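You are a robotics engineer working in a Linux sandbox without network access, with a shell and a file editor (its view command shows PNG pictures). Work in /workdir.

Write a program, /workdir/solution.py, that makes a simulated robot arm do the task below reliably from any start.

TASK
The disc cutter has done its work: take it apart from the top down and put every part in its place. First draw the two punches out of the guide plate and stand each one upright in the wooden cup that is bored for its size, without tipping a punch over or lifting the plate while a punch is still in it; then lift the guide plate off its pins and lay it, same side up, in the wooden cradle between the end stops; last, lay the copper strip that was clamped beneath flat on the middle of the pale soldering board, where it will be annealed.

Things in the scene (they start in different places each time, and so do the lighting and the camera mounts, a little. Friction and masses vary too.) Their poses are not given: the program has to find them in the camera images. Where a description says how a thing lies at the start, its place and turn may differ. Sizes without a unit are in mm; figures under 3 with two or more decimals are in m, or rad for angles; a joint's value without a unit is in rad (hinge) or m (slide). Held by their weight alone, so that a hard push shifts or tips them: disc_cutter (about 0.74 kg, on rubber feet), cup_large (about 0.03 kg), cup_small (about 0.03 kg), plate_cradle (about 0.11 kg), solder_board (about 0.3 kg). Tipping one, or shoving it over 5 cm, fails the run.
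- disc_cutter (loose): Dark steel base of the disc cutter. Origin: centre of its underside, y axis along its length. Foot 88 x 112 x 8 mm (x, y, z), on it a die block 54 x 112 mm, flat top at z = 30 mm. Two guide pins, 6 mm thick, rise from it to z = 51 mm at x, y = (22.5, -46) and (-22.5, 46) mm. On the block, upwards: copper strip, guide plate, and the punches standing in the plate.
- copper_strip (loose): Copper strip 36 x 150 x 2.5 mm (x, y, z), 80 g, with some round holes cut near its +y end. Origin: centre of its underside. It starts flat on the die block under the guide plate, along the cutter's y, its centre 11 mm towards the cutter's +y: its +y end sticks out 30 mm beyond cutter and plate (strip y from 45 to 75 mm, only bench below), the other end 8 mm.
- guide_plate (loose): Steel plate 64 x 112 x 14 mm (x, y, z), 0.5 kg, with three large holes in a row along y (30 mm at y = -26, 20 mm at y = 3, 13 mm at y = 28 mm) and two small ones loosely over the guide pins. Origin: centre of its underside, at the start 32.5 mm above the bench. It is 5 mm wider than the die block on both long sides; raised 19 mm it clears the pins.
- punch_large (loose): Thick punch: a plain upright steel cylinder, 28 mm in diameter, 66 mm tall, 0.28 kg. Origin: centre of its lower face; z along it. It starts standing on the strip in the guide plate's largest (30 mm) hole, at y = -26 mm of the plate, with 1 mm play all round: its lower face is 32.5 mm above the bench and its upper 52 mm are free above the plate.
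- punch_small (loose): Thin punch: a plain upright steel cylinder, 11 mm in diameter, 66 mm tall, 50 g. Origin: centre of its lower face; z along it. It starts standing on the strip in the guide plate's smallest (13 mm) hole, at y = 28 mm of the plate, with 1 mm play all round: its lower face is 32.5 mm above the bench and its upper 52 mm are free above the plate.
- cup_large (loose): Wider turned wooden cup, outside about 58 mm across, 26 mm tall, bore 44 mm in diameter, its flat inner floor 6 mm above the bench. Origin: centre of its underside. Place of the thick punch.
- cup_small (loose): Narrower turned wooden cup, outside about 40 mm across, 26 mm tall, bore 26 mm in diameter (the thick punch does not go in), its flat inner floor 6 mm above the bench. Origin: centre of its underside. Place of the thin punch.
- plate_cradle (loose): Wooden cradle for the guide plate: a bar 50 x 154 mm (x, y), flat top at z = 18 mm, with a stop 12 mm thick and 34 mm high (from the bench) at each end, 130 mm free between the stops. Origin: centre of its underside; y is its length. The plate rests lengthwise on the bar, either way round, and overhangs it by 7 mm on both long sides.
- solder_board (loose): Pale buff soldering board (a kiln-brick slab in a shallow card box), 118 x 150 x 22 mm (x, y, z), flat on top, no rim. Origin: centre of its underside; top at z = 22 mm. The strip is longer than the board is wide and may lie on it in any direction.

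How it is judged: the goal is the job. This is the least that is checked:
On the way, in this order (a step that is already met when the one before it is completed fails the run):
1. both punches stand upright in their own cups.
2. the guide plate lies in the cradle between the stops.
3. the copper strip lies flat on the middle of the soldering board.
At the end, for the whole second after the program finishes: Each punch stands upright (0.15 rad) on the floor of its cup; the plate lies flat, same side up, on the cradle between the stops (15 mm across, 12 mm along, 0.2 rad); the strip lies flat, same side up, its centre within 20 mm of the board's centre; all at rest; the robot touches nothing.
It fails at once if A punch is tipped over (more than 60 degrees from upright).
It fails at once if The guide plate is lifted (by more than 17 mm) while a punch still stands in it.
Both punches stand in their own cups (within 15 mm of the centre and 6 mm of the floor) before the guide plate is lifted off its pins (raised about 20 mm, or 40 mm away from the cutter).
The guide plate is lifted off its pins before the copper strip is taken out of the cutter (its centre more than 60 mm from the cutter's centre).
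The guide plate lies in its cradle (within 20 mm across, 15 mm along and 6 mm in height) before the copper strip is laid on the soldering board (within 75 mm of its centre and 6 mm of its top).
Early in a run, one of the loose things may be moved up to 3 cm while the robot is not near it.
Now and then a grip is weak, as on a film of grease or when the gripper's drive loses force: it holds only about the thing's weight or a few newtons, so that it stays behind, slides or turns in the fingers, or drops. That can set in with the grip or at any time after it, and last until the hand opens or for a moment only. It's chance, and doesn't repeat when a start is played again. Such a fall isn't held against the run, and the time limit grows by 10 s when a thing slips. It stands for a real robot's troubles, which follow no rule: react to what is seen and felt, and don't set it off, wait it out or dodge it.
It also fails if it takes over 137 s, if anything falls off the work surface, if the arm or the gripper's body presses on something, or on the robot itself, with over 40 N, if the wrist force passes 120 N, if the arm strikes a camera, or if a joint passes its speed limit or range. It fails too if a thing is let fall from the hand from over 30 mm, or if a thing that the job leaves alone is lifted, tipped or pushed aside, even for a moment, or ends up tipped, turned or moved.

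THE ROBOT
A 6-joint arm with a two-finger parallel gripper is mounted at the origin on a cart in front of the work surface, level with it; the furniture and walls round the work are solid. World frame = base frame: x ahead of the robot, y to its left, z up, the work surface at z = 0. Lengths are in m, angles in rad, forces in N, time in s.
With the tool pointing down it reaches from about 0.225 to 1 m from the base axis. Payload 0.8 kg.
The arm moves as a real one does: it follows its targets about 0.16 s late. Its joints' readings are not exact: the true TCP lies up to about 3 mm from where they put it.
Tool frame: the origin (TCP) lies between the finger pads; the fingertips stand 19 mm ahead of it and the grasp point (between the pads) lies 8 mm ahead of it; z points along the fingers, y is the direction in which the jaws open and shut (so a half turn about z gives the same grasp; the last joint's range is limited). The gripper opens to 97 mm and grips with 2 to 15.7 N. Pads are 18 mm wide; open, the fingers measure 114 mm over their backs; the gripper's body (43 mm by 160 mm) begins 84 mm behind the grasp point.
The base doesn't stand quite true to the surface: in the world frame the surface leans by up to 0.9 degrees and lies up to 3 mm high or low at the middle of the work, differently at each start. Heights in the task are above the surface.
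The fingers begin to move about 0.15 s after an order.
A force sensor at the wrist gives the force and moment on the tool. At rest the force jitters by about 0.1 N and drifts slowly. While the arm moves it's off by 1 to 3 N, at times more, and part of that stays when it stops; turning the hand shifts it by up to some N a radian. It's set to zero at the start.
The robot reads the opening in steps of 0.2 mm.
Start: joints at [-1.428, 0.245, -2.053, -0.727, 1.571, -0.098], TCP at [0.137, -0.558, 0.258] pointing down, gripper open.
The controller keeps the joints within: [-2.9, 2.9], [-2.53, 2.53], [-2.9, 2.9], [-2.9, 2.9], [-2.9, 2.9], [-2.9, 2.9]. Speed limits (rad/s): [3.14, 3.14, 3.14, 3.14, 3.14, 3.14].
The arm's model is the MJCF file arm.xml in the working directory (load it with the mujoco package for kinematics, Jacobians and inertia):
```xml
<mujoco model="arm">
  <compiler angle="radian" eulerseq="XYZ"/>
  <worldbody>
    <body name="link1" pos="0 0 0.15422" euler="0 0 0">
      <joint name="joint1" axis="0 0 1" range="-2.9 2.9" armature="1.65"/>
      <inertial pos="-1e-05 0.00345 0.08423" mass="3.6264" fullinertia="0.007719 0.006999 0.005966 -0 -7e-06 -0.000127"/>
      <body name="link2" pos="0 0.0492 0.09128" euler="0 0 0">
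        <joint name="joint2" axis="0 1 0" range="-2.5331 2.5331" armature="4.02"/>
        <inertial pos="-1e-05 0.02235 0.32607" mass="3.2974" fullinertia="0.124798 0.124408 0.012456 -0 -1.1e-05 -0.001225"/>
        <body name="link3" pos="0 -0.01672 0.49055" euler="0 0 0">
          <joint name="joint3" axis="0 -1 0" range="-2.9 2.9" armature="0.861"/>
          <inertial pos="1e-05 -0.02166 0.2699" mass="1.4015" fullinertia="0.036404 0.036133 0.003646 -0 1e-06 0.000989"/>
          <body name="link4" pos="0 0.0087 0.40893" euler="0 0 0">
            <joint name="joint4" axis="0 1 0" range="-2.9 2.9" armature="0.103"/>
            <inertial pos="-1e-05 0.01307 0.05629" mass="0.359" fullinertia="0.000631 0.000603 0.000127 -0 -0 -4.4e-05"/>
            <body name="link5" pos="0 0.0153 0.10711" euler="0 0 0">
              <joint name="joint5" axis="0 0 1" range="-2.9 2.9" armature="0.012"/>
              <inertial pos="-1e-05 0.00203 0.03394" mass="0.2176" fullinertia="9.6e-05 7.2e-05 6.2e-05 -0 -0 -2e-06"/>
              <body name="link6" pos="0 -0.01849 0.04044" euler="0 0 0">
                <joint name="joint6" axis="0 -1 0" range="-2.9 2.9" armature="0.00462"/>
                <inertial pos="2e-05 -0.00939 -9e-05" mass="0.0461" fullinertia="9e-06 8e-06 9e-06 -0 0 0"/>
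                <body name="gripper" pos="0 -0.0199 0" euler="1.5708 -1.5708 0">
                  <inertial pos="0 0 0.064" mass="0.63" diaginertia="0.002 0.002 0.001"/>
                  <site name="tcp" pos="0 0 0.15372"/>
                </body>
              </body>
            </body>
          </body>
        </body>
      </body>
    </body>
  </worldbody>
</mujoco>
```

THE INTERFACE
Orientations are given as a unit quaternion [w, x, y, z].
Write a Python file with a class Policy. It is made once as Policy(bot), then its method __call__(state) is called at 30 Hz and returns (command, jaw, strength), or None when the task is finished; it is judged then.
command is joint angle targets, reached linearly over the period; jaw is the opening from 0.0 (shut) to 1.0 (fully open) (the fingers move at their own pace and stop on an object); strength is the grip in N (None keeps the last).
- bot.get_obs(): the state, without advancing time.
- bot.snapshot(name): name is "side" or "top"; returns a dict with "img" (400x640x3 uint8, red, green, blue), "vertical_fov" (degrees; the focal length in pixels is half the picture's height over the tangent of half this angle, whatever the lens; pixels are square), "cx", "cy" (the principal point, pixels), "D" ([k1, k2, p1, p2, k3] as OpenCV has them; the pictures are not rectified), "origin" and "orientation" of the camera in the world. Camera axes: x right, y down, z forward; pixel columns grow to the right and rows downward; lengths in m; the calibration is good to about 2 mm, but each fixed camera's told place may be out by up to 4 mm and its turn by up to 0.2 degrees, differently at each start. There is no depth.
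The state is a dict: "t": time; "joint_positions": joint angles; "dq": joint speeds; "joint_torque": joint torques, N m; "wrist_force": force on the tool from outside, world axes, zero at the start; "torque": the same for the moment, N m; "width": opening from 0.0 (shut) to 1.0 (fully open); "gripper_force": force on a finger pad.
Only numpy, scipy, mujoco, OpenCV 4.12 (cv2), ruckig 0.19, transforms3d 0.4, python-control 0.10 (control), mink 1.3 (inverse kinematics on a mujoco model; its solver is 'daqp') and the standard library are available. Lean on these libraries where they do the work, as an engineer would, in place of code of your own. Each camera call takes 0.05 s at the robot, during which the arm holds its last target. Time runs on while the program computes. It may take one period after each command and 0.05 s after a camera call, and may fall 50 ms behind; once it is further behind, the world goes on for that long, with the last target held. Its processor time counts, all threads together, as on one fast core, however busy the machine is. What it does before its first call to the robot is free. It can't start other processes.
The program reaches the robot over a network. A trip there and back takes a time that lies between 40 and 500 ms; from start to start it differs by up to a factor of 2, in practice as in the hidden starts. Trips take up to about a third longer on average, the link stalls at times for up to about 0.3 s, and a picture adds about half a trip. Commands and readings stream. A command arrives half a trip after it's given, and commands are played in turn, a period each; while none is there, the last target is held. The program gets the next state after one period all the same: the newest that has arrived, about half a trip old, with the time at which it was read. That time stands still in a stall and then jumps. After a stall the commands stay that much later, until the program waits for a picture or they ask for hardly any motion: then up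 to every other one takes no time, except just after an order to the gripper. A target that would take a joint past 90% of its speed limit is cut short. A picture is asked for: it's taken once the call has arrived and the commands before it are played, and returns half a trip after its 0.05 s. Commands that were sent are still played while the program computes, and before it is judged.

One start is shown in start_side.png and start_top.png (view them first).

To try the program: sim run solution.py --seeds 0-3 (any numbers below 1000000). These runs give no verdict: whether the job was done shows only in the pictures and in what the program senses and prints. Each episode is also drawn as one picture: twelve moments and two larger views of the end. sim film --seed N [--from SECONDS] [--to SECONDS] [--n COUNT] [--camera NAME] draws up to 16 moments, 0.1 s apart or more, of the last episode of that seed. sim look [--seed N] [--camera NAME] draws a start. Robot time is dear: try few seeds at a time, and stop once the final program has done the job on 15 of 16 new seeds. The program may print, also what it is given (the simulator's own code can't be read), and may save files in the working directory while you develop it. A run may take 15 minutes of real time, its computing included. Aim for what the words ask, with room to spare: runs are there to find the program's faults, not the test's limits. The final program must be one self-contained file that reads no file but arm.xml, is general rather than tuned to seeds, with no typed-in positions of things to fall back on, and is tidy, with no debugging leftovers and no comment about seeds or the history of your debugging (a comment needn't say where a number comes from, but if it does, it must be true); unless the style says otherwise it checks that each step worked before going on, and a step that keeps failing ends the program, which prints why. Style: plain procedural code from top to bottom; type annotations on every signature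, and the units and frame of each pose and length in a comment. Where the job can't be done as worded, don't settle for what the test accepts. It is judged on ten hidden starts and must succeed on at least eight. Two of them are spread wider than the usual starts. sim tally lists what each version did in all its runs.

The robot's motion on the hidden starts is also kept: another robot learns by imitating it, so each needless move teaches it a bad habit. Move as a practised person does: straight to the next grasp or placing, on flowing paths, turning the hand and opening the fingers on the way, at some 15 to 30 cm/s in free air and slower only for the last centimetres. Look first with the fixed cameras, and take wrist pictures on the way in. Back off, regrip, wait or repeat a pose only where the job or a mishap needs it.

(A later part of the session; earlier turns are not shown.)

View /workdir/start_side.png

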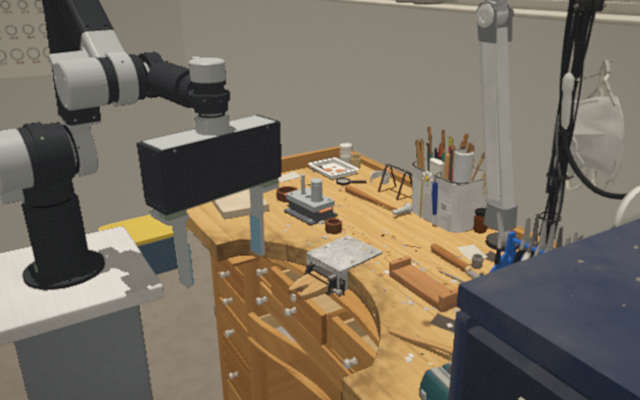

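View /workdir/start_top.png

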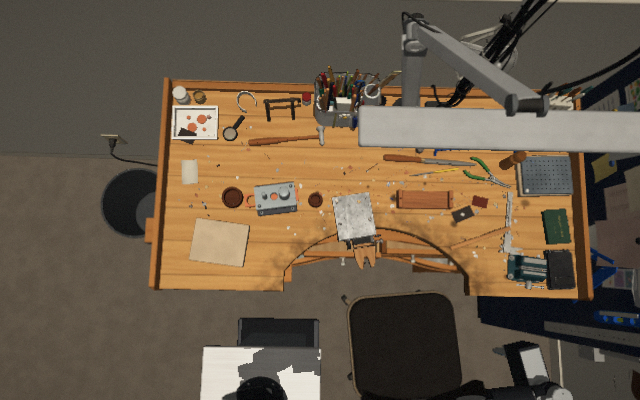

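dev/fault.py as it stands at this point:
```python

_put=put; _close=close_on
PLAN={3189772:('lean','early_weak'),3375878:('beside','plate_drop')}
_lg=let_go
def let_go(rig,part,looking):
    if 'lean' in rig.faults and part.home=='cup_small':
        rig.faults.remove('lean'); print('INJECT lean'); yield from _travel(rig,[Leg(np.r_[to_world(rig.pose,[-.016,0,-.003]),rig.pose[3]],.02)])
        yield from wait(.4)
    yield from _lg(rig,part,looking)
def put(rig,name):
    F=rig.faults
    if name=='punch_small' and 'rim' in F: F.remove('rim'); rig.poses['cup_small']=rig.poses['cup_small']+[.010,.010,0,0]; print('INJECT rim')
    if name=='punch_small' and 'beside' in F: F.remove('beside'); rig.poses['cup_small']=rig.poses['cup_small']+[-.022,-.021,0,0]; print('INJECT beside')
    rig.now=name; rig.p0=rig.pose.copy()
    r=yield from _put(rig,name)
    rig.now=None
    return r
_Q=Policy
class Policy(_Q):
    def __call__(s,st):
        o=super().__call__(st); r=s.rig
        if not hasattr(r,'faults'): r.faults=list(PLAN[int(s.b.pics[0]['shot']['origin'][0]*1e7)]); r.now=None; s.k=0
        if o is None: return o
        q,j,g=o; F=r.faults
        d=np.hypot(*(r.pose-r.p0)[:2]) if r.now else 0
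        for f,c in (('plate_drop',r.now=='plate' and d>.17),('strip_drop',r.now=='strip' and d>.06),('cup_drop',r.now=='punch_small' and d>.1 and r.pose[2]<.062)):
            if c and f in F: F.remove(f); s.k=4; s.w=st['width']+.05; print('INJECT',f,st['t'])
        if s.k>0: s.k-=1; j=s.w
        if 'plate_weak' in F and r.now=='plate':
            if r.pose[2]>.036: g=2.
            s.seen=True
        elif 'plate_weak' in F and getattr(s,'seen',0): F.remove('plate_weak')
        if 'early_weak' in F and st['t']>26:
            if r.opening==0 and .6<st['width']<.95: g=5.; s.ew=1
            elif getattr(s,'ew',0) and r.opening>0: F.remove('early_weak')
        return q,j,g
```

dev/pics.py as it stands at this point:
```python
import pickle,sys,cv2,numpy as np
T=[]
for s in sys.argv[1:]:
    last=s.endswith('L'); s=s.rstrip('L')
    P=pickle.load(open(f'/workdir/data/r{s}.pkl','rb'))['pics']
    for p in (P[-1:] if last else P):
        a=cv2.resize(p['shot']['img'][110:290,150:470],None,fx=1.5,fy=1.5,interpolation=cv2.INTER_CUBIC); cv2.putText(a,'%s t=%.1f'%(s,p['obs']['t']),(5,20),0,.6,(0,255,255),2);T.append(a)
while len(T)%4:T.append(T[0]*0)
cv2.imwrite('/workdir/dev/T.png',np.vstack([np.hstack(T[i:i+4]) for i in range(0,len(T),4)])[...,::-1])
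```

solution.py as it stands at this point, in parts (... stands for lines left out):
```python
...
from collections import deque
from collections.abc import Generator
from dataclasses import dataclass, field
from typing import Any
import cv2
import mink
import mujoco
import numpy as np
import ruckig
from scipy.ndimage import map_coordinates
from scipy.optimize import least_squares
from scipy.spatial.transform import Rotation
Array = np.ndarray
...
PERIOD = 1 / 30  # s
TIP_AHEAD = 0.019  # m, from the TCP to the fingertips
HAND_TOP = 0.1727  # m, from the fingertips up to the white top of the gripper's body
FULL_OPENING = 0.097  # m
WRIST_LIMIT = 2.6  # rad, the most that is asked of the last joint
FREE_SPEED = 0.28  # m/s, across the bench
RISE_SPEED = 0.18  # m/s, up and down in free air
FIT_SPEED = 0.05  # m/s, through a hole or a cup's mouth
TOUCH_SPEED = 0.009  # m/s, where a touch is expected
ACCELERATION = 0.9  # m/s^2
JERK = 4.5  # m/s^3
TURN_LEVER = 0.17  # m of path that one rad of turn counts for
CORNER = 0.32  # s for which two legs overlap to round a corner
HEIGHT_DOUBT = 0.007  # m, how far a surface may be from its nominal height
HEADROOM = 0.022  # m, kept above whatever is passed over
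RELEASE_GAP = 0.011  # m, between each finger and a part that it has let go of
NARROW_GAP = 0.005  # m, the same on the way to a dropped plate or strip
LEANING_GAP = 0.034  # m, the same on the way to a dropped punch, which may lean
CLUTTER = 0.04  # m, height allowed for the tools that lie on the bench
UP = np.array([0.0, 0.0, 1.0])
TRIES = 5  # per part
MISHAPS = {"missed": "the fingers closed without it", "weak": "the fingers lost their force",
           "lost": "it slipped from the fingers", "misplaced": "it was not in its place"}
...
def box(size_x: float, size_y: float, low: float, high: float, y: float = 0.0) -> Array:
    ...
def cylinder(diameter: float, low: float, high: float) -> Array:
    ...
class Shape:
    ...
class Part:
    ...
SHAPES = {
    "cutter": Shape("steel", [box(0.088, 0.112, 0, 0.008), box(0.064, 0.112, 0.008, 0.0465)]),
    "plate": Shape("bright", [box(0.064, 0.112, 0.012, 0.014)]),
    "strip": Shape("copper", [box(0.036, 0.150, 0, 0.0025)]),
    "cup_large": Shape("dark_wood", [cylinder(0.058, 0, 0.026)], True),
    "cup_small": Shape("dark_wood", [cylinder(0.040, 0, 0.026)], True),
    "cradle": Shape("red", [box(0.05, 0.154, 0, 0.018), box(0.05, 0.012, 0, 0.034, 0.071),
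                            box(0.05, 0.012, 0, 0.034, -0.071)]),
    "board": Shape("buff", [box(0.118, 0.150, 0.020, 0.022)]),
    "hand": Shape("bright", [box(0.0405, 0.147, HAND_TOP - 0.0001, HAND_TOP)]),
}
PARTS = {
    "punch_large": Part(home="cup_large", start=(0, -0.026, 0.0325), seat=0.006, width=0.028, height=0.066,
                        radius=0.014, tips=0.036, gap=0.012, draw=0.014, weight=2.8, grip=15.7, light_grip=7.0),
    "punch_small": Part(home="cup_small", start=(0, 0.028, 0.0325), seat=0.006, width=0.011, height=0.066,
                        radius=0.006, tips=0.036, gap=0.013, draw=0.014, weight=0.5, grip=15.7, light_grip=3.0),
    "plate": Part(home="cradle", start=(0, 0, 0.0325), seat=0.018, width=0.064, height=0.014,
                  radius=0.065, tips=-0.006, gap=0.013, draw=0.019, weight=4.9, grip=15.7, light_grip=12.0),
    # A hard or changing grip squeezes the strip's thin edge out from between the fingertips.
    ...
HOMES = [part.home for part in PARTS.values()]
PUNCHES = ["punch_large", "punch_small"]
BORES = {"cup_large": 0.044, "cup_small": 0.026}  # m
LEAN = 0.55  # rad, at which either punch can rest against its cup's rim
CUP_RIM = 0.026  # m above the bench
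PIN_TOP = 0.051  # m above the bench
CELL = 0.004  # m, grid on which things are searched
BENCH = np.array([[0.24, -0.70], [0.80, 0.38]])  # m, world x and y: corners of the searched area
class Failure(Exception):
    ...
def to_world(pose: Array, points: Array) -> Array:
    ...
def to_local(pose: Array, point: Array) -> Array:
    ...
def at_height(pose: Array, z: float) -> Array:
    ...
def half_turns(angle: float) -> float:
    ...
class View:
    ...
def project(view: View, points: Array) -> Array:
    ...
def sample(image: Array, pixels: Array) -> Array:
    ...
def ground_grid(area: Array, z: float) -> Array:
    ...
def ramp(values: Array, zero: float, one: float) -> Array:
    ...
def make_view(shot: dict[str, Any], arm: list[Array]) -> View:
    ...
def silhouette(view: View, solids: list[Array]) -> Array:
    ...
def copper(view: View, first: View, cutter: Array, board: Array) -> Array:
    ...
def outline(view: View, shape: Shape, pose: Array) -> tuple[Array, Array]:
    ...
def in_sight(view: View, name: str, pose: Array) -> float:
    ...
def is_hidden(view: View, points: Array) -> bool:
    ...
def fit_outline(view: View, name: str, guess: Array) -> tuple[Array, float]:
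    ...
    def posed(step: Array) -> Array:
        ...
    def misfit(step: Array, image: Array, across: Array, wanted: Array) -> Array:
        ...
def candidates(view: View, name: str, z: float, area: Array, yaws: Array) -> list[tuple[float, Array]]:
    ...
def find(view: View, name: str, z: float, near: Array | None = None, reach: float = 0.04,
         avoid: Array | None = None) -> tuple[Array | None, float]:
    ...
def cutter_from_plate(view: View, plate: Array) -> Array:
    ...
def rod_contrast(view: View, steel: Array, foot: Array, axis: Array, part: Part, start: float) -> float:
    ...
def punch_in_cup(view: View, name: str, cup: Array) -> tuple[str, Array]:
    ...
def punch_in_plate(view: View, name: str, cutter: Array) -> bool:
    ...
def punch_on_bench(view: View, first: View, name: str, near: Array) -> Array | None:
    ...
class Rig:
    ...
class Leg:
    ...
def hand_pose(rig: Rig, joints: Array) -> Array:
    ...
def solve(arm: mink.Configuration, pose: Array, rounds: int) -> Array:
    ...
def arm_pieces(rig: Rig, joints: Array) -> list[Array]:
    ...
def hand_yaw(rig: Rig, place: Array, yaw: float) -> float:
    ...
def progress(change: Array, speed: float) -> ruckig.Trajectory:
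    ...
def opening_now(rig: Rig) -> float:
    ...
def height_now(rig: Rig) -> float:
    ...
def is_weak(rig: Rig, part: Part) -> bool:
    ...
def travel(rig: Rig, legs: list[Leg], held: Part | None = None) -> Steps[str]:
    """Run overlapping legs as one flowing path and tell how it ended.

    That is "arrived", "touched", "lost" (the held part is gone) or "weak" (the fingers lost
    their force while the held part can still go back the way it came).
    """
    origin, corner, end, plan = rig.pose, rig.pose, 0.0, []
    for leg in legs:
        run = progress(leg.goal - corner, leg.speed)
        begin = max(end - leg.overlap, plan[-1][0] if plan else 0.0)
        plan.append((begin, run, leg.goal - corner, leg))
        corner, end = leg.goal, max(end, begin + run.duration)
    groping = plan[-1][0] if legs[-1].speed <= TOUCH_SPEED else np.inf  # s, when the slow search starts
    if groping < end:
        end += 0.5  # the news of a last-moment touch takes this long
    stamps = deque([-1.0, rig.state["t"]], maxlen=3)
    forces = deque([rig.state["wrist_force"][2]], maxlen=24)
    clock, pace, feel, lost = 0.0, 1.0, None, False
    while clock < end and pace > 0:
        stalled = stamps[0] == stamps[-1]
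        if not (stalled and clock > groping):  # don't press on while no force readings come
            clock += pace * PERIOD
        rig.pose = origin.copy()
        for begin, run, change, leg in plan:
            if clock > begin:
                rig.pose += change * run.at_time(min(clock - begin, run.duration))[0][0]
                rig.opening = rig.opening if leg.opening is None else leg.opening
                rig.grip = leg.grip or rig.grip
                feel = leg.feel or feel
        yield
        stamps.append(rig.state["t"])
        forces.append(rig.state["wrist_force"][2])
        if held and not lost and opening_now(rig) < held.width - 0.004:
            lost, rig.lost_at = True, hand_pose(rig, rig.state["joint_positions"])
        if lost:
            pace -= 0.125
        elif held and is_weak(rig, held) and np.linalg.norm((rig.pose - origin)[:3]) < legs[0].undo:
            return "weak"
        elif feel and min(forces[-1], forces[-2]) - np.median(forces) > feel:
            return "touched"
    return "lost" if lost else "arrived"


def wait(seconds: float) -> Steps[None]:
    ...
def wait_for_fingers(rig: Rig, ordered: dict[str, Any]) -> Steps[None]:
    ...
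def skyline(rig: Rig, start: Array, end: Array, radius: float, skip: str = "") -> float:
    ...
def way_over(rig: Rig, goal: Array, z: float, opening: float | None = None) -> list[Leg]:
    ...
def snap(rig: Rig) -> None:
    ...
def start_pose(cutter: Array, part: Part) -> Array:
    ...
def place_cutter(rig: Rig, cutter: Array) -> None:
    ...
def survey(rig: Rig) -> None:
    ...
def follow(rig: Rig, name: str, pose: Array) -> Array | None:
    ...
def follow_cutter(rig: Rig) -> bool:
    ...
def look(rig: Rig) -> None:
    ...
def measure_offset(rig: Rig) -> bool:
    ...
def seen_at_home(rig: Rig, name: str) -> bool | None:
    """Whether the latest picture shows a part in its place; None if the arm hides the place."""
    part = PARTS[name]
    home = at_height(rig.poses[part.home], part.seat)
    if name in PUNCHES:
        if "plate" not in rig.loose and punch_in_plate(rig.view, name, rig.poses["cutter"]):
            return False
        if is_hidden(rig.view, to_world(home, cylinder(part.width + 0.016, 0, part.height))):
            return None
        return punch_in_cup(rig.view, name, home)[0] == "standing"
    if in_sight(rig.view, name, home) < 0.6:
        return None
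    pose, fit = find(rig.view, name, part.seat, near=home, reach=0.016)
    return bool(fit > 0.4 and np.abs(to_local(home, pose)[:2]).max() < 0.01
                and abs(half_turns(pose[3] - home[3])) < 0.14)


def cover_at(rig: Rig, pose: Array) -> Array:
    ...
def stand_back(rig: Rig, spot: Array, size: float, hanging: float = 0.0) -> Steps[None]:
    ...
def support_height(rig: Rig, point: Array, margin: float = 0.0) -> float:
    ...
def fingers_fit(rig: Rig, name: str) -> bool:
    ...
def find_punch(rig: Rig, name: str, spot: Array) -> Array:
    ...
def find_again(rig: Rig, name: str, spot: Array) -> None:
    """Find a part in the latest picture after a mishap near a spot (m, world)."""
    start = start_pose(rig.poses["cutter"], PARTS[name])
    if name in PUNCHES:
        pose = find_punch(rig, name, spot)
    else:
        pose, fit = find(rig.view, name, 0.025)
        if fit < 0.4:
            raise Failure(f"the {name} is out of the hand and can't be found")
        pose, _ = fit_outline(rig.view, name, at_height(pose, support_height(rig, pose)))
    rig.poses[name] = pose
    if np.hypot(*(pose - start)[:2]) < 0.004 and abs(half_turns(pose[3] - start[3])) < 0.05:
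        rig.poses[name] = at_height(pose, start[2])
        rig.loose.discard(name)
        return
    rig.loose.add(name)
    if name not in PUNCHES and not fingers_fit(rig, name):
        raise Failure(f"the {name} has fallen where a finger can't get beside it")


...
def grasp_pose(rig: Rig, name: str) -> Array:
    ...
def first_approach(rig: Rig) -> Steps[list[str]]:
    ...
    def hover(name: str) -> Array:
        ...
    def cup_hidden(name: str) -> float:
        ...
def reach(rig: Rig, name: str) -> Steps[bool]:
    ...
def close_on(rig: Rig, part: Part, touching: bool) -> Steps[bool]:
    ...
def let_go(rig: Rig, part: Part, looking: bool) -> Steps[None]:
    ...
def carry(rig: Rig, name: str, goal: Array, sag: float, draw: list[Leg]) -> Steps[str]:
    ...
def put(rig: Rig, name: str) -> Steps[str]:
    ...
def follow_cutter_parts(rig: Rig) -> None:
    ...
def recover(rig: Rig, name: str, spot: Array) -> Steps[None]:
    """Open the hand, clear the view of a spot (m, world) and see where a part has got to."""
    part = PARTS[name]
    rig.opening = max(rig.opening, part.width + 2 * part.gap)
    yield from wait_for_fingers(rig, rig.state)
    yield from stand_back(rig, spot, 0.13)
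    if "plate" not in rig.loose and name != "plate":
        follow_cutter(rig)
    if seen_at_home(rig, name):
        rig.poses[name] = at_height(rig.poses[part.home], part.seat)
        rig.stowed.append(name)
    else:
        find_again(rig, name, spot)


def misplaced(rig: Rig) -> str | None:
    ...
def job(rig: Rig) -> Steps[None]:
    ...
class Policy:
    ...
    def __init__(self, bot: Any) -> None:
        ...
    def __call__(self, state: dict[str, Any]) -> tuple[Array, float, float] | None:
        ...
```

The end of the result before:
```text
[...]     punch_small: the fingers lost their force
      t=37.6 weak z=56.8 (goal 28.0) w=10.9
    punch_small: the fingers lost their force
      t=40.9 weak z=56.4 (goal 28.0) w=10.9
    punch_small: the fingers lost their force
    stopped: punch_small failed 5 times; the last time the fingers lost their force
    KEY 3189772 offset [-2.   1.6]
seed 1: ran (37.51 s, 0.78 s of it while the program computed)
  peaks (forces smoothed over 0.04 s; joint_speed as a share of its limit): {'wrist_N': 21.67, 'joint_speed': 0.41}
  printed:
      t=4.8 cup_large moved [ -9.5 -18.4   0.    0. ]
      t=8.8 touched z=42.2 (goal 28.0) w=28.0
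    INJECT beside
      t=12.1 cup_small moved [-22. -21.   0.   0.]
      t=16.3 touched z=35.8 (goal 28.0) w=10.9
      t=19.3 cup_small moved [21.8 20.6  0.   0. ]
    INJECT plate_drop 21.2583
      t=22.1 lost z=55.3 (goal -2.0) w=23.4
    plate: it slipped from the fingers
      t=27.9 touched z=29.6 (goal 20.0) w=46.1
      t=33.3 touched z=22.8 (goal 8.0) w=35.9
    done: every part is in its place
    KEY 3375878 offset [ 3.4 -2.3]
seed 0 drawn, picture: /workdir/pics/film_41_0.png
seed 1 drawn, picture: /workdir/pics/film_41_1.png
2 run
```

```bash
cd /workdir; python - <<'E'
s=open('solution.py').read()
def rep(a,b):
    global s
    assert s.count(a)==1,a
    s=s.replace(a,b)
rep('''        elif held and is_weak(rig, held) and np.linalg.norm((rig.pose - origin)[:3]) < legs[0].undo:
''','''        elif risen < legs[0].undo and is_weak(rig, held):
''')
rep('''    clock, pace, feel, lost = 0.0, 1.0, None, False
''','''    clock, pace, risen, feel, lost = 0.0, 1.0, 0.0, None, False
''')
rep('''        stamps.append(rig.state["t"])
''','''        risen = max(risen, rig.pose[2] - origin[2])
        stamps.append(rig.state["t"])
''')
rep('''    if name in PUNCHES:
        if "plate" not in rig.loose and punch_in_plate(rig.view, name, rig.poses["cutter"]):''','''    if np.hypot(*(rig.poses[name] - home)[:2]) > 0.016:
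        return False
    if name in PUNCHES:
        if "plate" not in rig.loose and punch_in_plate(rig.view, name, rig.poses["cutter"]):''')
rep('''    if seen_at_home(rig, name):
        rig.poses[name] = at_height(rig.poses[part.home], part.seat)
        rig.stowed.append(name)
    else:
        find_again(rig, name, spot)
''','''    find_again(rig, name, spot)
    if seen_at_home(rig, name):
        rig.stowed.append(name)
''')
open('solution.py','w').write(s)
f=open('dev/fault.py').read()
f=f.replace("'early_weak' in F and st['t']>26:","'early_weak' in F and st['t']>26 and len(r.stowed)==2:").replace("if r.opening==0 and .6<st['width']<.95: g=5.","if r.opening==0: g=5.")
open('dev/fault.py','w').write(f)
E
bash dev/runf.sh 0-1;  cd dev; python - <<'E'
import pickle,cv2,numpy as np
T=[]
for s in(0,1):
    P=pickle.load(open(f'/workdir/data/f{s}.pkl','rb'))['pics']
    for p in P[6:10]+P[-4:]:
        a=cv2.resize(p['shot']['img'][110:290,150:470],None,fx=1.5,fy=1.5,interpolation=cv2.INTER_CUBIC); cv2.putText(a,'%s t=%.1f'%(s,p['obs']['t']),(5,20),0,.6,(0,255,255),2);T.append(a)
cv2.imwrite('/workdir/dev/T.png',np.vstack([np.hstack(T[i:i+4]) for i in range(0,len(T),4)])[...,::-1])
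E
```

View /workdir/dev/T.png

```bash
cd /workdir; sed -n '395,1000p' solution.py
```

```text
seed 0: ran (53.37 s, 0.9 s of it while the program computed)
  peaks (forces smoothed over 0.04 s; joint_speed as a share of its limit): {'wrist_N': 28.78, 'joint_speed': 0.46}
  printed:
      t=4.5 cup_small moved [ 9.  12.1  0.   0. ]
      t=9.2 touched z=44.1 (goal 28.0) w=28.0
      t=16.2 touched z=40.5 (goal 28.0) w=10.9
    INJECT lean
      t=20.5 cup_small moved [-4.2  1.3  0.   0. ]
    punch_small: it was not in its place
      t=31.7 touched z=41.6 (goal 28.0) w=10.9
      t=32.3 cutter moved [ 2.  -0.6  0.   6.7]
      t=35.0 weak z=26.8 (goal -2.0) w=64.3
    plate: the fingers lost their force
      t=41.0 touched z=8.4 (goal -2.0) w=64.2
      t=45.4 touched z=33.7 (goal 20.0) w=46.1
      t=49.4 touched z=26.7 (goal 8.0) w=35.9
    done: every part is in its place
    KEY 3189772 offset [-2.   1.6]
seed 1: ran (30.32 s, 0.79 s of it while the program computed)
  peaks (forces smoothed over 0.04 s; joint_speed as a share of its limit): {'wrist_N': 20.46, 'joint_speed': 0.41}
  printed:
      t=4.8 cup_large moved [ -9.4 -18.4   0.    0. ]
      t=5.4 weak z=68.9 (goal 28.0) w=28.0
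    punch_large: the fingers lost their force
      t=9.7 touched z=47.8 (goal 28.0) w=28.0
    INJECT beside
      t=13.0 cup_small moved [-22. -21.   0.   0.]
      t=17.3 touched z=35.8 (goal 28.0) w=10.9
      t=20.2 cup_small moved [21.1 20.7  0.   0. ]
    punch_small: it was not in its place
    INJECT plate_drop 25.8167
      t=26.6 lost z=54.7 (goal -2.0) w=22.2
    plate: it slipped from the fingers
    stopped: the plate has fallen where a finger can't get beside it
    KEY 3375878 offset [ 3.4 -2.4]
seed 0 drawn, picture: /workdir/pics/film_43_0.png
seed 1 drawn, picture: /workdir/pics/film_43_1.png
2 run
```

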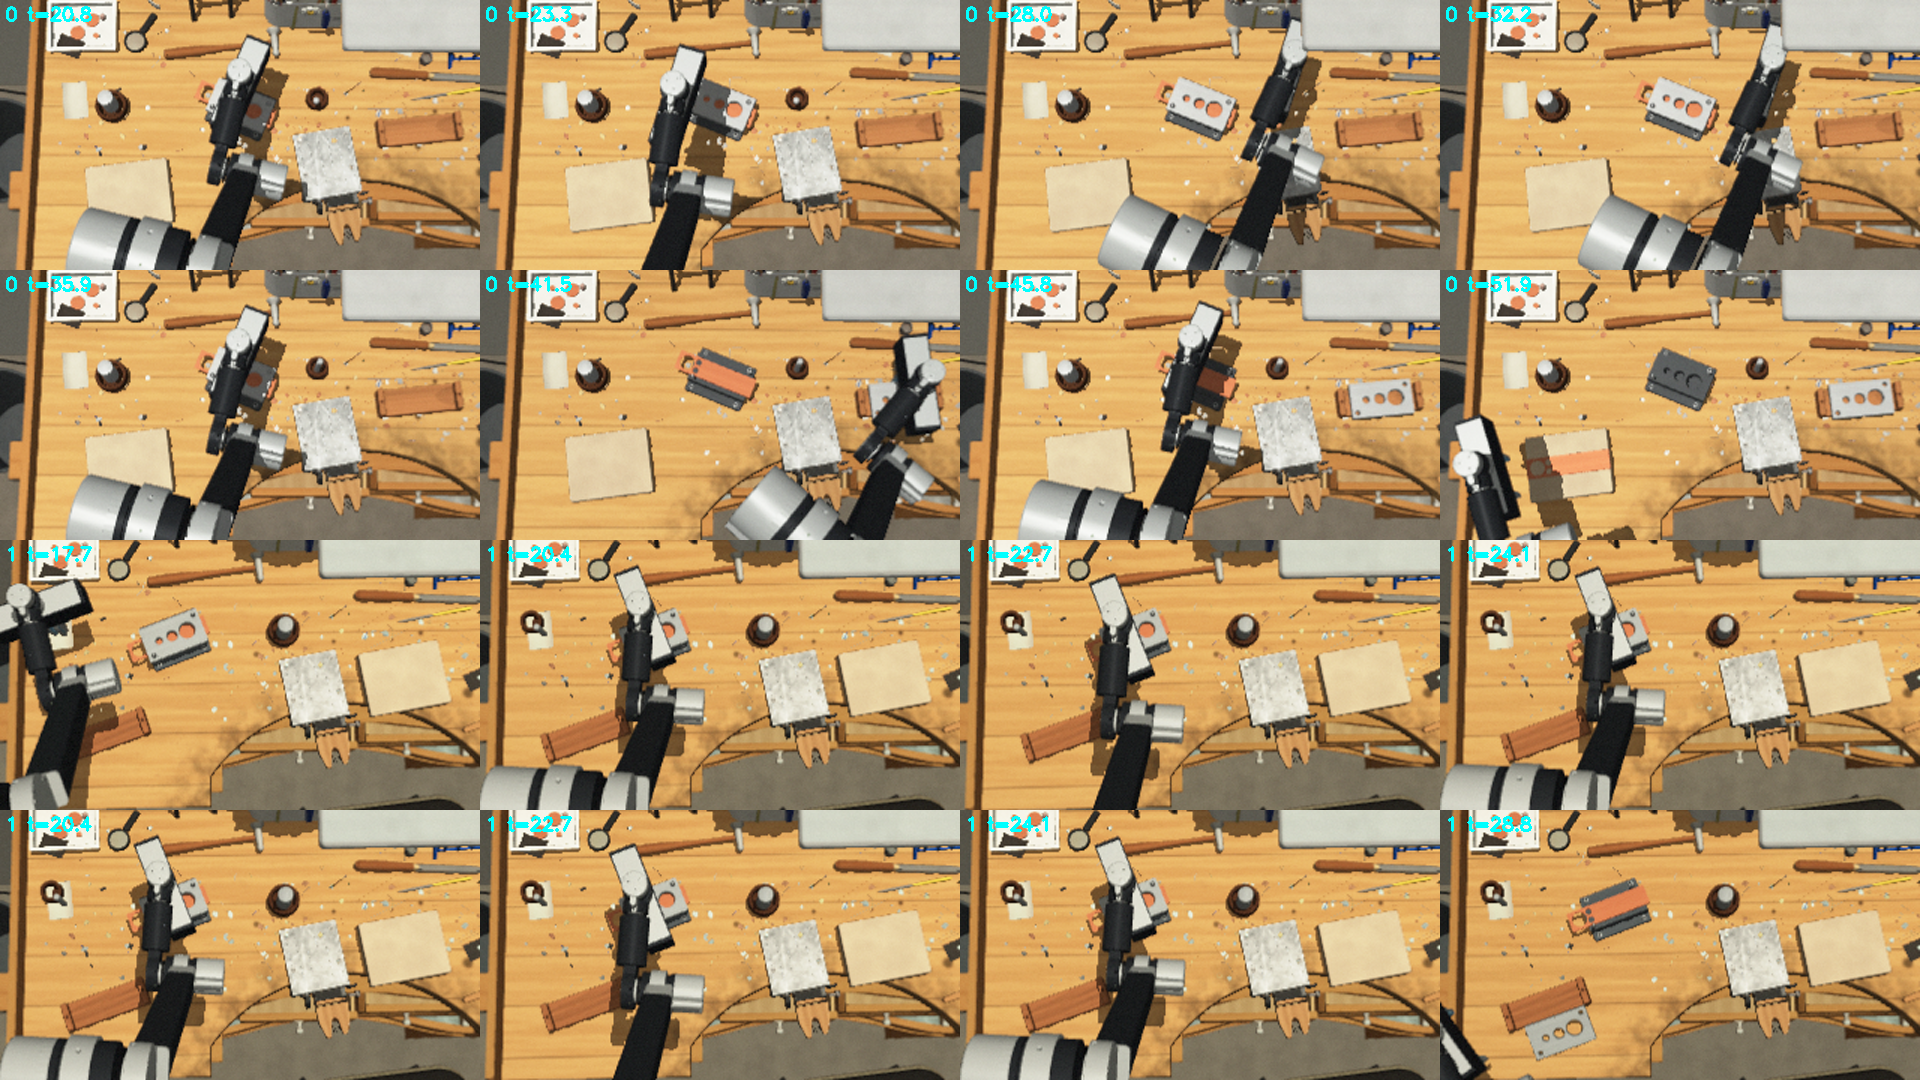

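```text

def punch_in_plate(view: View, name: str, cutter: Array) -> bool:
    """Whether a punch is seen to fill its hole; an empty hole shows the copper below."""
    part = PARTS[name]
    hole = to_world(cutter, cylinder(part.width / 3, 0.007, 0.007) + part.start)
    return not is_hidden(view, hole) and bool(sample(view.colours["steel"], project(view, hole)).mean() > 0.75)


def punch_on_bench(view: View, first: View, name: str, near: Array) -> Array | None:
    """The pose of a punch that stands on the bench near a spot (m, world) and wasn't there at first."""
    fresh = view.colours["steel"] * (1 - first.colours["steel"]) * (1 - view.hidden)
    feet = ground_grid(near[:2] + np.array([[-0.1], [0.1]]), 0).reshape(-1, 3)
    feet = feet[sample(fresh, project(view, feet + UP * PARTS[name].height / 2)) > 0.6]
    scores = [rod_contrast(view, fresh, foot, UP, PARTS[name], 0) for foot in feet]
    return np.array([*feet[np.argmax(scores)], 0]) if scores and max(scores) > 0.7 else None


# ---------------------------------------------------------------- moving


@dataclass
class Rig:
    """The robot, what it is being told, and what is known about the bench."""
    bot: Any
    arm: mink.Configuration  # joint targets
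    probe: mink.Configuration  # for any other kinematics
    state: dict[str, Any] = field(default_factory=dict)
    pose: Array | None = None  # the hand's target pose
    opening: float = FULL_OPENING  # m
    grip: float = 10.0  # N
    offset: Array | None = None  # add to a camera pose to get a hand pose
    poses: dict[str, Array] = field(default_factory=dict)  # camera poses of the things
    stowed: list[str] = field(default_factory=list)  # parts that are at home
    loose: set[str] = field(default_factory=set)  # parts that have left the cutter
    shifted: bool = False  # whether a thing has been seen to move by itself
    lost_at: Array | None = None  # the hand's pose when a part last left the fingers
    first: View | None = None  # the picture in which everything was found
    view: View | None = None  # the latest picture


@dataclass(frozen=True)
class Leg:
    """A straight piece of a path."""
    goal: Array  # hand pose
    speed: float  # m/s
    overlap: float = CORNER  # s by which it starts before the leg before it ends
    opening: float | None = None  # m, ordered as it starts
    grip: float | None = None  # N, ordered as it starts
    feel: float | None = None  # N, a rise in upward force that ends the path from here on
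    undo: float = 0.0  # m of the path's first rise within which a weak grip ends it


def hand_pose(rig: Rig, joints: Array) -> Array:
    """The hand's pose for joint angles (rad)."""
    rig.probe.update(joints)
    frame = rig.probe.get_transform_frame_to_world("tcp", "site")
    axes = frame.rotation().as_matrix()
    yaw = np.arctan2(axes[1, 0], axes[0, 0])
    yaw += 2 * np.pi * round((joints[0] - joints[5] - yaw) / (2 * np.pi))
    return np.array([*(frame.translation() + TIP_AHEAD * axes[:, 2]), yaw])


def solve(arm: mink.Configuration, pose: Array, rounds: int) -> Array:
    """Move a configuration to a hand pose and give its joint angles (rad)."""
    axes = Rotation.from_euler("xz", [np.pi, pose[3]]).as_matrix()
    task = mink.FrameTask("tcp", "site", position_cost=1.0, orientation_cost=0.3)
    task.set_target(mink.SE3.from_rotation_and_translation(mink.SO3.from_matrix(axes),
                                                           pose[:3] - TIP_AHEAD * axes[:, 2]))
    for _ in range(rounds):
        arm.integrate_inplace(mink.solve_ik(arm, [task], 1.0, "daqp", damping=1e-6, limits=[]), 1.0)
    return arm.q.copy()


def arm_pieces(rig: Rig, joints: Array) -> list[Array]:
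    """The arm as convex pieces of world points (m), a little wider than it is when seen from above."""
    hand = hand_pose(rig, joints)
    shoulder, elbow, wrist, knuckle, cap = rig.probe.data.xpos[2:7].copy()
    across = rig.probe.data.xmat[3].reshape(3, 3)[:, 1]
    cores = [(to_world(hand, box(0.043, 0.16, 0.095, HAND_TOP)), 0.009),
             (to_world(hand, box(0.018, opening_now(rig) + 0.017, 0, 0.095)), 0.007),
             ([wrist + 0.015 * across, knuckle, cap], 0.032),
             ([wrist - 0.055 * across, wrist + 0.005 * across], 0.036),
             ([wrist - 0.02 * across, elbow - 0.02 * across], 0.034),
             ([elbow + 0.015 * across, elbow + 0.06 * across, shoulder + 0.03 * across], 0.06)]
    return [np.vstack([point + cylinder(2 * radius, 0, 0) for point in core]) for core, radius in cores]


def hand_yaw(rig: Rig, place: Array, yaw: float) -> float:
    """Of a yaw (rad) and its half turns, the one at a place (m) that turns the last joint least."""
    bearing = np.arctan2(place[1], place[0])
    last = rig.arm.q[5] + half_turns(bearing - yaw - rig.arm.q[5])
    return bearing - (last if abs(last) < WRIST_LIMIT else last - np.pi * np.sign(last))


def progress(change: Array, speed: float) -> ruckig.Trajectory:
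    """A jerk-limited run from 0 to 1 for a change of pose at a top speed (m/s)."""
    length = max(np.linalg.norm(change[:3]), abs(change[3]) * TURN_LEVER, 1e-5)
    wish = ruckig.InputParameter(1)
    wish.target_position = [1.0]
    wish.max_velocity = [speed / length]
    wish.max_acceleration = [ACCELERATION / length]
    wish.max_jerk = [JERK / length]
    run = ruckig.Trajectory(1)
    ruckig.Ruckig(1).calculate(wish, run)
    return run


def opening_now(rig: Rig) -> float:
    """The measured opening (m)."""
    return rig.state["width"] * FULL_OPENING


def height_now(rig: Rig) -> float:
    """The measured height (m) of the fingertips."""
    return hand_pose(rig, rig.state["joint_positions"])[2]


def is_weak(rig: Rig, part: Part) -> bool:
    """Whether the fingers press with much less than the grip that carries a part."""
    return rig.state["gripper_force"] < 0.72 * part.grip


def travel(rig: Rig, legs: list[Leg], held: Part | None = None) -> Steps[str]:
    """Run overlapping legs as one flowing path and tell how it ended.

    That is "arrived", "touched", "lost" (the held part is gone) or "weak" (the fingers lost
    their force while the held part can still go back the way it came).
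    """
    origin, corner, end, plan = rig.pose, rig.pose, 0.0, []
    for leg in legs:
        run = progress(leg.goal - corner, leg.speed)
        begin = max(end - leg.overlap, plan[-1][0] if plan else 0.0)
        plan.append((begin, run, leg.goal - corner, leg))
        corner, end = leg.goal, max(end, begin + run.duration)
    groping = plan[-1][0] if legs[-1].speed <= TOUCH_SPEED else np.inf  # s, when the slow search starts
    if groping < end:
        end += 0.5  # the news of a last-moment touch takes this long
    stamps = deque([-1.0, rig.state["t"]], maxlen=3)
    forces = deque([rig.state["wrist_force"][2]], maxlen=24)
    clock, pace, risen, feel, lost = 0.0, 1.0, 0.0, None, False
    while clock < end and pace > 0:
        stalled = stamps[0] == stamps[-1]
        if not (stalled and clock > groping):  # don't press on while no force readings come
            clock += pace * PERIOD
        rig.pose = origin.copy()
        for begin, run, change, leg in plan:
            if clock > begin:
                rig.pose += change * run.at_time(min(clock - begin, run.duration))[0][0]
                rig.opening = rig.opening if leg.opening is None else leg.opening
                rig.grip = leg.grip or rig.grip
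                feel = leg.feel or feel
        yield
        risen = max(risen, rig.pose[2] - origin[2])
        stamps.append(rig.state["t"])
        forces.append(rig.state["wrist_force"][2])
        if held and not lost and opening_now(rig) < held.width - 0.004:
            lost, rig.lost_at = True, hand_pose(rig, rig.state["joint_positions"])
        if lost:
            pace -= 0.125
        elif risen < legs[0].undo and is_weak(rig, held):
            return "weak"
        elif feel and min(forces[-1], forces[-2]) - np.median(forces) > feel:
            return "touched"
    return "lost" if lost else "arrived"


def wait(seconds: float) -> Steps[None]:
    """Hold the targets."""
    for _ in range(round(seconds / PERIOD)):
        yield


def wait_for_fingers(rig: Rig, ordered: dict[str, Any]) -> Steps[None]:
    """Wait until the fingers are at their opening or on something; `ordered` is the state at the order."""
    still = rig.state
    while rig.state["t"] < ordered["t"] + 2.0:
        if abs(rig.state["width"] - still["width"]) > 0.004:
            still = rig.state
        stopped = abs(still["width"] - ordered["width"]) > 0.02 and rig.state["t"] > still["t"] + 0.1
        pressing = opening_now(rig) > rig.opening and rig.state["gripper_force"] > 0.85 * rig.grip
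        if stopped or pressing or abs(opening_now(rig) - rig.opening) < 0.004:
            return
        yield


def skyline(rig: Rig, start: Array, end: Array, radius: float, skip: str = "") -> float:
    """The height (m) of the tallest thing within `radius` (m) of the line between two poses."""
    tall = [(rig.poses["cutter"], 0.072, PIN_TOP)]
    tall += [(rig.poses[name], part.radius, rig.poses[name][2] + part.height)
             for name, part in PARTS.items() if name != skip]
    line = (end - start)[:2]
    top = CLUTTER
    for pose, size, height in tall:
        share = np.clip((pose - start)[:2] @ line / max(line @ line, 1e-9), 0, 1)
        if np.linalg.norm((pose - start)[:2] - share * line) < radius + size + 0.012:
            top = max(top, height)
    return top


def way_over(rig: Rig, goal: Array, z: float, opening: float | None = None) -> list[Leg]:
    """Legs that rise to height z (m) and cross to above a hand pose, setting the opening (m)."""
    rise = [Leg(at_height(rig.pose, z), RISE_SPEED)] if rig.pose[2] < z - 0.002 else []
    return rise + [Leg(at_height(goal, z), FREE_SPEED, opening=opening)]


# ---------------------------------------------------------------- keeping track


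def snap(rig: Rig) -> None:
    """Take a picture with the top camera."""
    shot = rig.bot.snapshot("top")
    rig.state = rig.bot.get_obs()
    rig.view = make_view(shot, arm_pieces(rig, rig.state["joint_positions"]))
    if "plate" in rig.loose:
        rig.view.colours["copper"] = copper(rig.view, rig.first, rig.poses["cutter"], rig.poses["board"])


def start_pose(cutter: Array, part: Part) -> Array:
    """A part's pose while it is in the cutter."""
    return np.array([*to_world(cutter, part.start), cutter[3]])


def place_cutter(rig: Rig, cutter: Array) -> None:
    """Note the cutter's pose and that of the parts that are still in it."""
    rig.poses["cutter"] = cutter
    for name, part in PARTS.items():
        if name not in rig.loose:
            rig.poses[name] = start_pose(cutter, part)


def survey(rig: Rig) -> None:
    """Find everything on the bench."""
    for _ in range(TRIES):
        snap(rig)
        found = {"plate": find(rig.view, "plate", PARTS["plate"].start[2])}
        for name in HOMES:
            avoid = found["cup_large"][0] if name == "cup_small" else None
            found[name] = find(rig.view, name, 0.0, avoid=avoid)
        missing = [name for name, (_, fit) in found.items() if fit < 0.4]
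        if not missing:
            rig.first = rig.view
            rig.poses = {name: pose for name, (pose, _) in found.items()}
            place_cutter(rig, cutter_from_plate(rig.view, rig.poses["plate"]))
            return
    raise Failure(f"not found on the bench: {', '.join(missing)}")


def follow(rig: Rig, name: str, pose: Array) -> Array | None:
    """A thing's pose in the latest picture, given its last one; None if it can't be made out."""
    view = rig.view
    if in_sight(view, name, pose) > 0.18:
        fresh, fit = fit_outline(view, name, pose)
        if fit > 0.7 and np.hypot(*(fresh - pose)[:2]) < 0.003:
            return fresh if in_sight(view, name, fresh) > 0.9 else pose
    fresh, fit = find(view, name, pose[2], near=pose)
    return fresh if fit > 0.65 and in_sight(view, name, fresh) > 0.4 else None


def follow_cutter(rig: Rig) -> bool:
    """Bring the cutter's pose up to date while its plate is on; False if it can't be made out."""
    plate = follow(rig, "plate", rig.poses["plate"])
    if plate is None:
        whole = follow(rig, "cutter", rig.poses["cutter"])
        if whole is None:
            return False
        if np.hypot(*(whole - rig.poses["cutter"])[:2]) < 0.003:
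            return True
        plate = whole
    place_cutter(rig, at_height(plate, 0))
    return True


def look(rig: Rig) -> None:
    """Take a picture and follow the homes that are in sight and still matter."""
    snap(rig)
    for name, part in PARTS.items():
        last, pose = rig.poses[part.home], None
        if name not in rig.stowed:
            pose = follow(rig, part.home, last)
        elif name in PUNCHES and "strip" not in rig.loose and in_sight(rig.view, part.home, last) > 0.9:
            pose, fit = find(rig.view, part.home, 0.0, near=last)  # its punch spoils part of the outline
            pose = pose if fit > 0.5 else None
        if pose is not None:
            rig.shifted |= bool(np.hypot(*(pose - last)[:2]) > 0.008)
            rig.poses[part.home] = pose


def measure_offset(rig: Rig) -> bool:
    """Compare the hand in the latest picture with what the joints report."""
    told = hand_pose(rig, rig.state["joint_positions"])
    seen, fit = find(rig.view, "hand", told[2], near=told, reach=0.016)
    if fit < 0.5 or abs(seen[3] - told[3]) > 0.04:
        return False
    rig.offset = (told - seen) * [1, 1, 0, 0]
    return True


def seen_at_home(rig: Rig, name: str) -> bool | None:
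    """Whether the latest picture shows a part in its place; None if the arm hides the place."""
    part = PARTS[name]
    home = at_height(rig.poses[part.home], part.seat)
    if np.hypot(*(rig.poses[name] - home)[:2]) > 0.016:
        return False
    if name in PUNCHES:
        if "plate" not in rig.loose and punch_in_plate(rig.view, name, rig.poses["cutter"]):
            return False
        if is_hidden(rig.view, to_world(home, cylinder(part.width + 0.016, 0, part.height))):
            return None
        return punch_in_cup(rig.view, name, home)[0] == "standing"
    if in_sight(rig.view, name, home) < 0.6:
        return None
    pose, fit = find(rig.view, name, part.seat, near=home, reach=0.016)
    return bool(fit > 0.4 and np.abs(to_local(home, pose)[:2]).max() < 0.01
                and abs(half_turns(pose[3] - home[3])) < 0.14)


def cover_at(rig: Rig, pose: Array) -> Array:
    """The pixels that the arm would hide with the hand at a pose."""
    rig.probe.update(rig.arm.q)
    return silhouette(rig.view, arm_pieces(rig, solve(rig.probe, pose, 6)))


def stand_back(rig: Rig, spot: Array, size: float, hanging: float = 0.0) -> Steps[None]:
    """Rise and swing aside until the camera sees `size` (m) round a spot (m, world), then look.

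    `hanging` (m) is how far a held part reaches below the fingertips.
    """
    patch = np.vstack([cylinder(diameter, 0.02, 0.02) + [spot[0], spot[1], 0] for diameter in (size, 2 * size)])
    bearing = np.arctan2(rig.pose[1], rig.pose[0])
    swings = [swing for swing in np.arange(-12, 13) * 0.1 if -0.9 < bearing + swing < 0.9]
    for swing in sorted(swings, key=abs):
        goal = np.array([*to_world(np.array([0, 0, 0, swing]), rig.pose[:3]), rig.pose[3] + swing])
        goal[:2] *= min(1.0, 0.58 / np.hypot(*goal[:2]))
        goal[2] = max(rig.pose[2], 0.09, skyline(rig, rig.pose, goal, 0.08) + HEADROOM + hanging)
        if sample(cover_at(rig, goal), project(rig.view, patch)).max() < 0.5:
            break
    yield from travel(rig, way_over(rig, goal, goal[2]))
    yield from wait(0.2)
    look(rig)


def support_height(rig: Rig, point: Array, margin: float = 0.0) -> float:
    """The height (m) of the cutter's die, the cradle, the board or else the bench at a world point (m).

    Each counts as wider by `margin` (m).
    """
    for thing, half_size, top in (("cutter", (0.035, 0.056), PARTS["strip"].start[2]),
                                  ("cradle", (0.025, 0.077), PARTS["plate"].seat),
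                                  ("board", (0.059, 0.075), PARTS["strip"].seat)):
        if np.all(np.abs(to_local(rig.poses[thing], point)[:2]) < np.add(half_size, margin)):
            return top
    return 0.0


def fingers_fit(rig: Rig, name: str) -> bool:
    """Whether there is room for a finger on both sides of the plate or the strip."""
    part, pose = PARTS[name], rig.poses[name]
    across = part.width / 2 + NARROW_GAP + 0.004  # m, to the middle of an open finger
    return all(support_height(rig, finger, 0.002) < pose[2] + part.height / 2
               for finger in to_world(pose, [[-across, 0, 0], [across, 0, 0]]))


def find_punch(rig: Rig, name: str, spot: Array) -> Array:
    """The pose of a punch that is in its hole, on the bench near a spot (m, world) or in its cup."""
    part, cutter = PARTS[name], rig.poses["cutter"]
    cup = rig.poses[part.home]
    if "plate" not in rig.loose and punch_in_plate(rig.view, name, cutter):
        return start_pose(cutter, part)
    pose = punch_on_bench(rig.view, rig.first, name, spot)
    if pose is not None and np.hypot(*(pose - cup)[:2]) > (BORES[part.home] + part.width) / 2 + 0.005:
        away = (pose - cup)[:2]
        return np.array([*pose[:3], np.arctan2(away[1], away[0])])  # turned so that the fingers miss the cup
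    state, pose = punch_in_cup(rig.view, name, cup)
    if state == "absent":
        raise Failure(f"{name} stands neither in the plate, nor in its cup, nor on the bench")
    return pose


def find_again(rig: Rig, name: str, spot: Array) -> None:
    """Find a part in the latest picture after a mishap near a spot (m, world)."""
    start = start_pose(rig.poses["cutter"], PARTS[name])
    if name in PUNCHES:
        pose = find_punch(rig, name, spot)
    else:
        pose, fit = find(rig.view, name, 0.025)
        if fit < 0.4:
            raise Failure(f"the {name} is out of the hand and can't be found")
        pose, _ = fit_outline(rig.view, name, at_height(pose, support_height(rig, pose)))
    rig.poses[name] = pose
    if np.hypot(*(pose - start)[:2]) < 0.004 and abs(half_turns(pose[3] - start[3])) < 0.05:
        rig.poses[name] = at_height(pose, start[2])
        rig.loose.discard(name)
        return
    rig.loose.add(name)
    if name not in PUNCHES and not fingers_fit(rig, name):
        raise Failure(f"the {name} has fallen where a finger can't get beside it")


# ---------------------------------------------------------------- the job


def grasp_pose(rig: Rig, name: str) -> Array:
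    """The hand pose that holds a part: punches along the pose's y axis, the others across it."""
    pose = rig.poses[name] + (0 if rig.offset is None else rig.offset)
    yaw = hand_yaw(rig, pose, pose[3] + (0 if name in PUNCHES else np.pi / 2))
    return np.array([pose[0], pose[1], max(pose[2] + PARTS[name].tips, 0.0), yaw])


def first_approach(rig: Rig) -> Steps[list[str]]:
    """Go to above the first punch, check the cutter and the camera there, and give the order of work."""
    def hover(name: str) -> Array:
        return at_height(grasp_pose(rig, name), rig.poses[name][2] + PARTS[name].height + HEADROOM)

    def cup_hidden(name: str) -> float:
        cover = cover_at(rig, grasp_pose(rig, name))
        rim = to_world(rig.poses[PARTS[name].home], cylinder(0.08, CUP_RIM, CUP_RIM))
        return round(float(sample(cover, project(rig.view, rim)).mean()), 1)

    order = sorted(PUNCHES, key=cup_hidden) + ["plate", "strip"]
    part = PARTS[order[0]]
    yield from travel(rig, [Leg(hover(order[0]), FREE_SPEED, opening=part.width + 2 * part.gap)])
    yield from wait(0.17)
    snap(rig)
    for _ in range(TRIES):
        calibrated = rig.offset is not None or measure_offset(rig)
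        if follow_cutter(rig) and calibrated:
            return order
        yield from stand_back(rig, rig.poses["cutter"], 0.11)
    raise Failure("the camera can't make out both the hand and the cutter")


def reach(rig: Rig, name: str) -> Steps[bool]:
    """Bring the open fingers round a part; tells whether their tips rest on what it lies on."""
    part = PARTS[name]
    goal = grasp_pose(rig, name)
    astray = name in rig.loose
    gap = (LEANING_GAP if name in PUNCHES else NARROW_GAP) if astray else part.gap
    opening = min(part.width + 2 * gap, FULL_OPENING)
    legs = way_over(rig, goal, skyline(rig, rig.pose, goal, 0.06) + HEADROOM, opening)
    if astray:
        legs += [Leg(at_height(goal, rig.poses[name][2] + part.height + HEADROOM), RISE_SPEED)]
    speed = 2 * TOUCH_SPEED if astray else RISE_SPEED
    if name == "strip" or goal[2] < HEIGHT_DOUBT:
        legs += [Leg(goal + [0, 0, HEIGHT_DOUBT + 0.001, 0], speed, feel=5.0),
                 Leg(goal - [0, 0, HEIGHT_DOUBT + 0.003, 0], 0.8 * TOUCH_SPEED, 0.1, feel=2.0)]
    else:
        legs += [Leg(goal, speed, feel=5.0)]
    return (yield from travel(rig, legs)) == "touched"


def close_on(rig: Rig, part: Part, touching: bool) -> Steps[bool]:
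    """Close the fingers, taking a picture while they move; tells whether the part is between them."""
    ordered = rig.state
    rig.opening, rig.grip = 0.0, part.grip
    if touching:
        rig.pose = at_height(rig.pose, height_now(rig) + 0.0025)
    yield from wait(2 * PERIOD)
    look(rig)
    if touching:
        # Fingertips that press on the support stick; they slide shut as the hand eases off it.
        highest = rig.pose[2] + 0.009
        while (opening_now(rig) > part.width + 0.001 or is_weak(rig, part)) and rig.pose[2] < highest:
            rig.pose = at_height(rig.pose, rig.pose[2] + 1.3 * TOUCH_SPEED * PERIOD)
            yield
    else:
        yield from wait_for_fingers(rig, ordered)
    return abs(opening_now(rig) - part.width) < 0.004


def let_go(rig: Rig, part: Part, looking: bool) -> Steps[None]:
    """Open the fingers, and if `looking` take a picture while they move."""
    ordered = rig.state
    rig.opening = part.width + 2 * RELEASE_GAP
    yield from wait(2 * PERIOD)
    if looking:
        look(rig)
    yield from wait_for_fingers(rig, ordered)


def carry(rig: Rig, name: str, goal: Array, sag: float, draw: list[Leg]) -> Steps[str]:
    """Take a held part through the `draw` legs and over to a hand pose, and feel for the touch there.

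    The part may hang up to `sag` (m) lower than it was grasped.
    """
    part = PARTS[name]
    hanging = max(goal[2] - part.seat, 0) + sag
    z = skyline(rig, rig.pose, goal, max(part.radius, 0.025), name) + HEADROOM + hanging
    feel = max(part.weight + 1.5, 2.2)
    return (yield from travel(rig, draw + [
        Leg(at_height(rig.pose, z), RISE_SPEED, 0.2),
        Leg(at_height(goal, z), FREE_SPEED),
        Leg(at_height(goal, goal[2] + sag + 0.03), RISE_SPEED, feel=feel + 2),
        Leg(at_height(goal, goal[2] + sag + HEIGHT_DOUBT), FIT_SPEED, 0.25),
        Leg(at_height(goal, goal[2] - 2 * HEIGHT_DOUBT), TOUCH_SPEED, 0.1, grip=part.light_grip, feel=feel),
    ], part))


def put(rig: Rig, name: str) -> Steps[str]:
    """Draw a held part clear, carry it home, set it down by touch and let go.

    Ends as "placed", as "lost", or as "weak" with the open fingers round the part where it was.
    """
    part = PARTS[name]
    start = rig.pose
    tips = max(part.tips, -rig.poses[name][2])  # m, fingertips above the part's underside
    draw = [Leg(at_height(start, start[2] + part.draw), FIT_SPEED, undo=0.01)]
    ending, sag = "arrived", 0.0
    if not rig.shifted and not rig.stowed:
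        # This early a cup may still be moved, so check it once more at the top of the lift.
        top = skyline(rig, start, rig.poses[part.home], 0.025, name) + HEADROOM + tips
        ending = yield from travel(rig, draw + [Leg(at_height(start, top), RISE_SPEED, 0.2)], part)
        draw = []
        if ending == "arrived":
            look(rig)

    for _ in range(TRIES):
        home = rig.poses[part.home].copy()
        goal = at_height(home + rig.offset, part.seat + tips)
        goal[3] = rig.pose[3] if name in PUNCHES else hand_yaw(rig, goal, home[3] + np.pi / 2)
        if ending not in ("weak", "lost"):
            ending = yield from carry(rig, name, goal, sag, draw)
        if ending == "weak":
            yield from travel(rig, [Leg(start, FIT_SPEED)])
            yield from let_go(rig, part, False)
            return ending
        rig.loose.add(name)
        if ending == "lost":
            return ending
        landed = height_now(rig)
        rig.pose = at_height(rig.pose, landed + 0.001)
        if landed < goal[2] + sag + HEIGHT_DOUBT + 0.004:
            if name == "strip":  # the fingertips touch too, and would drag the board as they open
                rig.pose = at_height(rig.pose, landed + 0.005)
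                yield from wait(0.13)
            rig.poses[name] = at_height(home, part.seat)
            rig.stowed.append(name)
            yield from let_go(rig, part, name != "strip")
            return "placed"

        # It touched too soon: either its home has been moved, or it has slid down in the fingers.
        print(f"{name}: it touched {1000 * (landed - goal[2]):.0f} mm early")
        rig.grip, draw = part.grip, []
        yield from stand_back(rig, home, part.radius + 0.05, landed - part.seat)
        if np.hypot(*(rig.poses[part.home] - home)[:2]) < 0.004:
            sag = landed - goal[2]
    raise Failure(f"{name} keeps landing on something above its place")


def follow_cutter_parts(rig: Rig) -> None:
    """Correct the poses of what is left in the cutter, which each draw may shift a little."""
    if "plate" not in rig.loose:
        follow_cutter(rig)
    elif "strip" not in rig.loose and (pose := follow(rig, "strip", rig.poses["strip"])) is not None:
        rig.poses["strip"] = pose


def recover(rig: Rig, name: str, spot: Array) -> Steps[None]:
    """Open the hand, clear the view of a spot (m, world) and see where a part has got to."""
    part = PARTS[name]
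    rig.opening = max(rig.opening, part.width + 2 * part.gap)
    yield from wait_for_fingers(rig, rig.state)
    yield from stand_back(rig, spot, 0.13)
    if "plate" not in rig.loose and name != "plate":
        follow_cutter(rig)
    find_again(rig, name, spot)
    if seen_at_home(rig, name):
        rig.stowed.append(name)


def misplaced(rig: Rig) -> str | None:
    """A part that was put away but that the latest picture doesn't show in its place."""
    return next((name for name in rig.stowed if seen_at_home(rig, name) is False), None)


def job(rig: Rig) -> Steps[None]:
    """Put the parts away in turn; each is checked by touch and then in the pictures that follow."""
    survey(rig)
    order = yield from first_approach(rig)
    mishaps = dict.fromkeys(order, 0)
    outcome = "placed"
    while True:
        name = next((name for name in order if name not in rig.stowed), None)
        held = False
        if name is None:
            yield from stand_back(rig, rig.poses["board"], 0.07)
        else:
            in_place = outcome == "weak" and name != "strip"
            touching = False if in_place else (yield from reach(rig, name))
            held = yield from close_on(rig, PARTS[name], touching)

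        wrong = misplaced(rig)
        if wrong is not None:
            if name is not None:
                yield from let_go(rig, PARTS[name], False)
            rig.stowed.remove(wrong)
            name, outcome = wrong, "misplaced"
        elif name is None:
            return
        else:
            outcome = (yield from put(rig, name)) if held else "missed"
        if outcome == "placed":
            follow_cutter_parts(rig)
            continue

        print(f"{name}: {MISHAPS[outcome]}")
        mishaps[name] += 1
```

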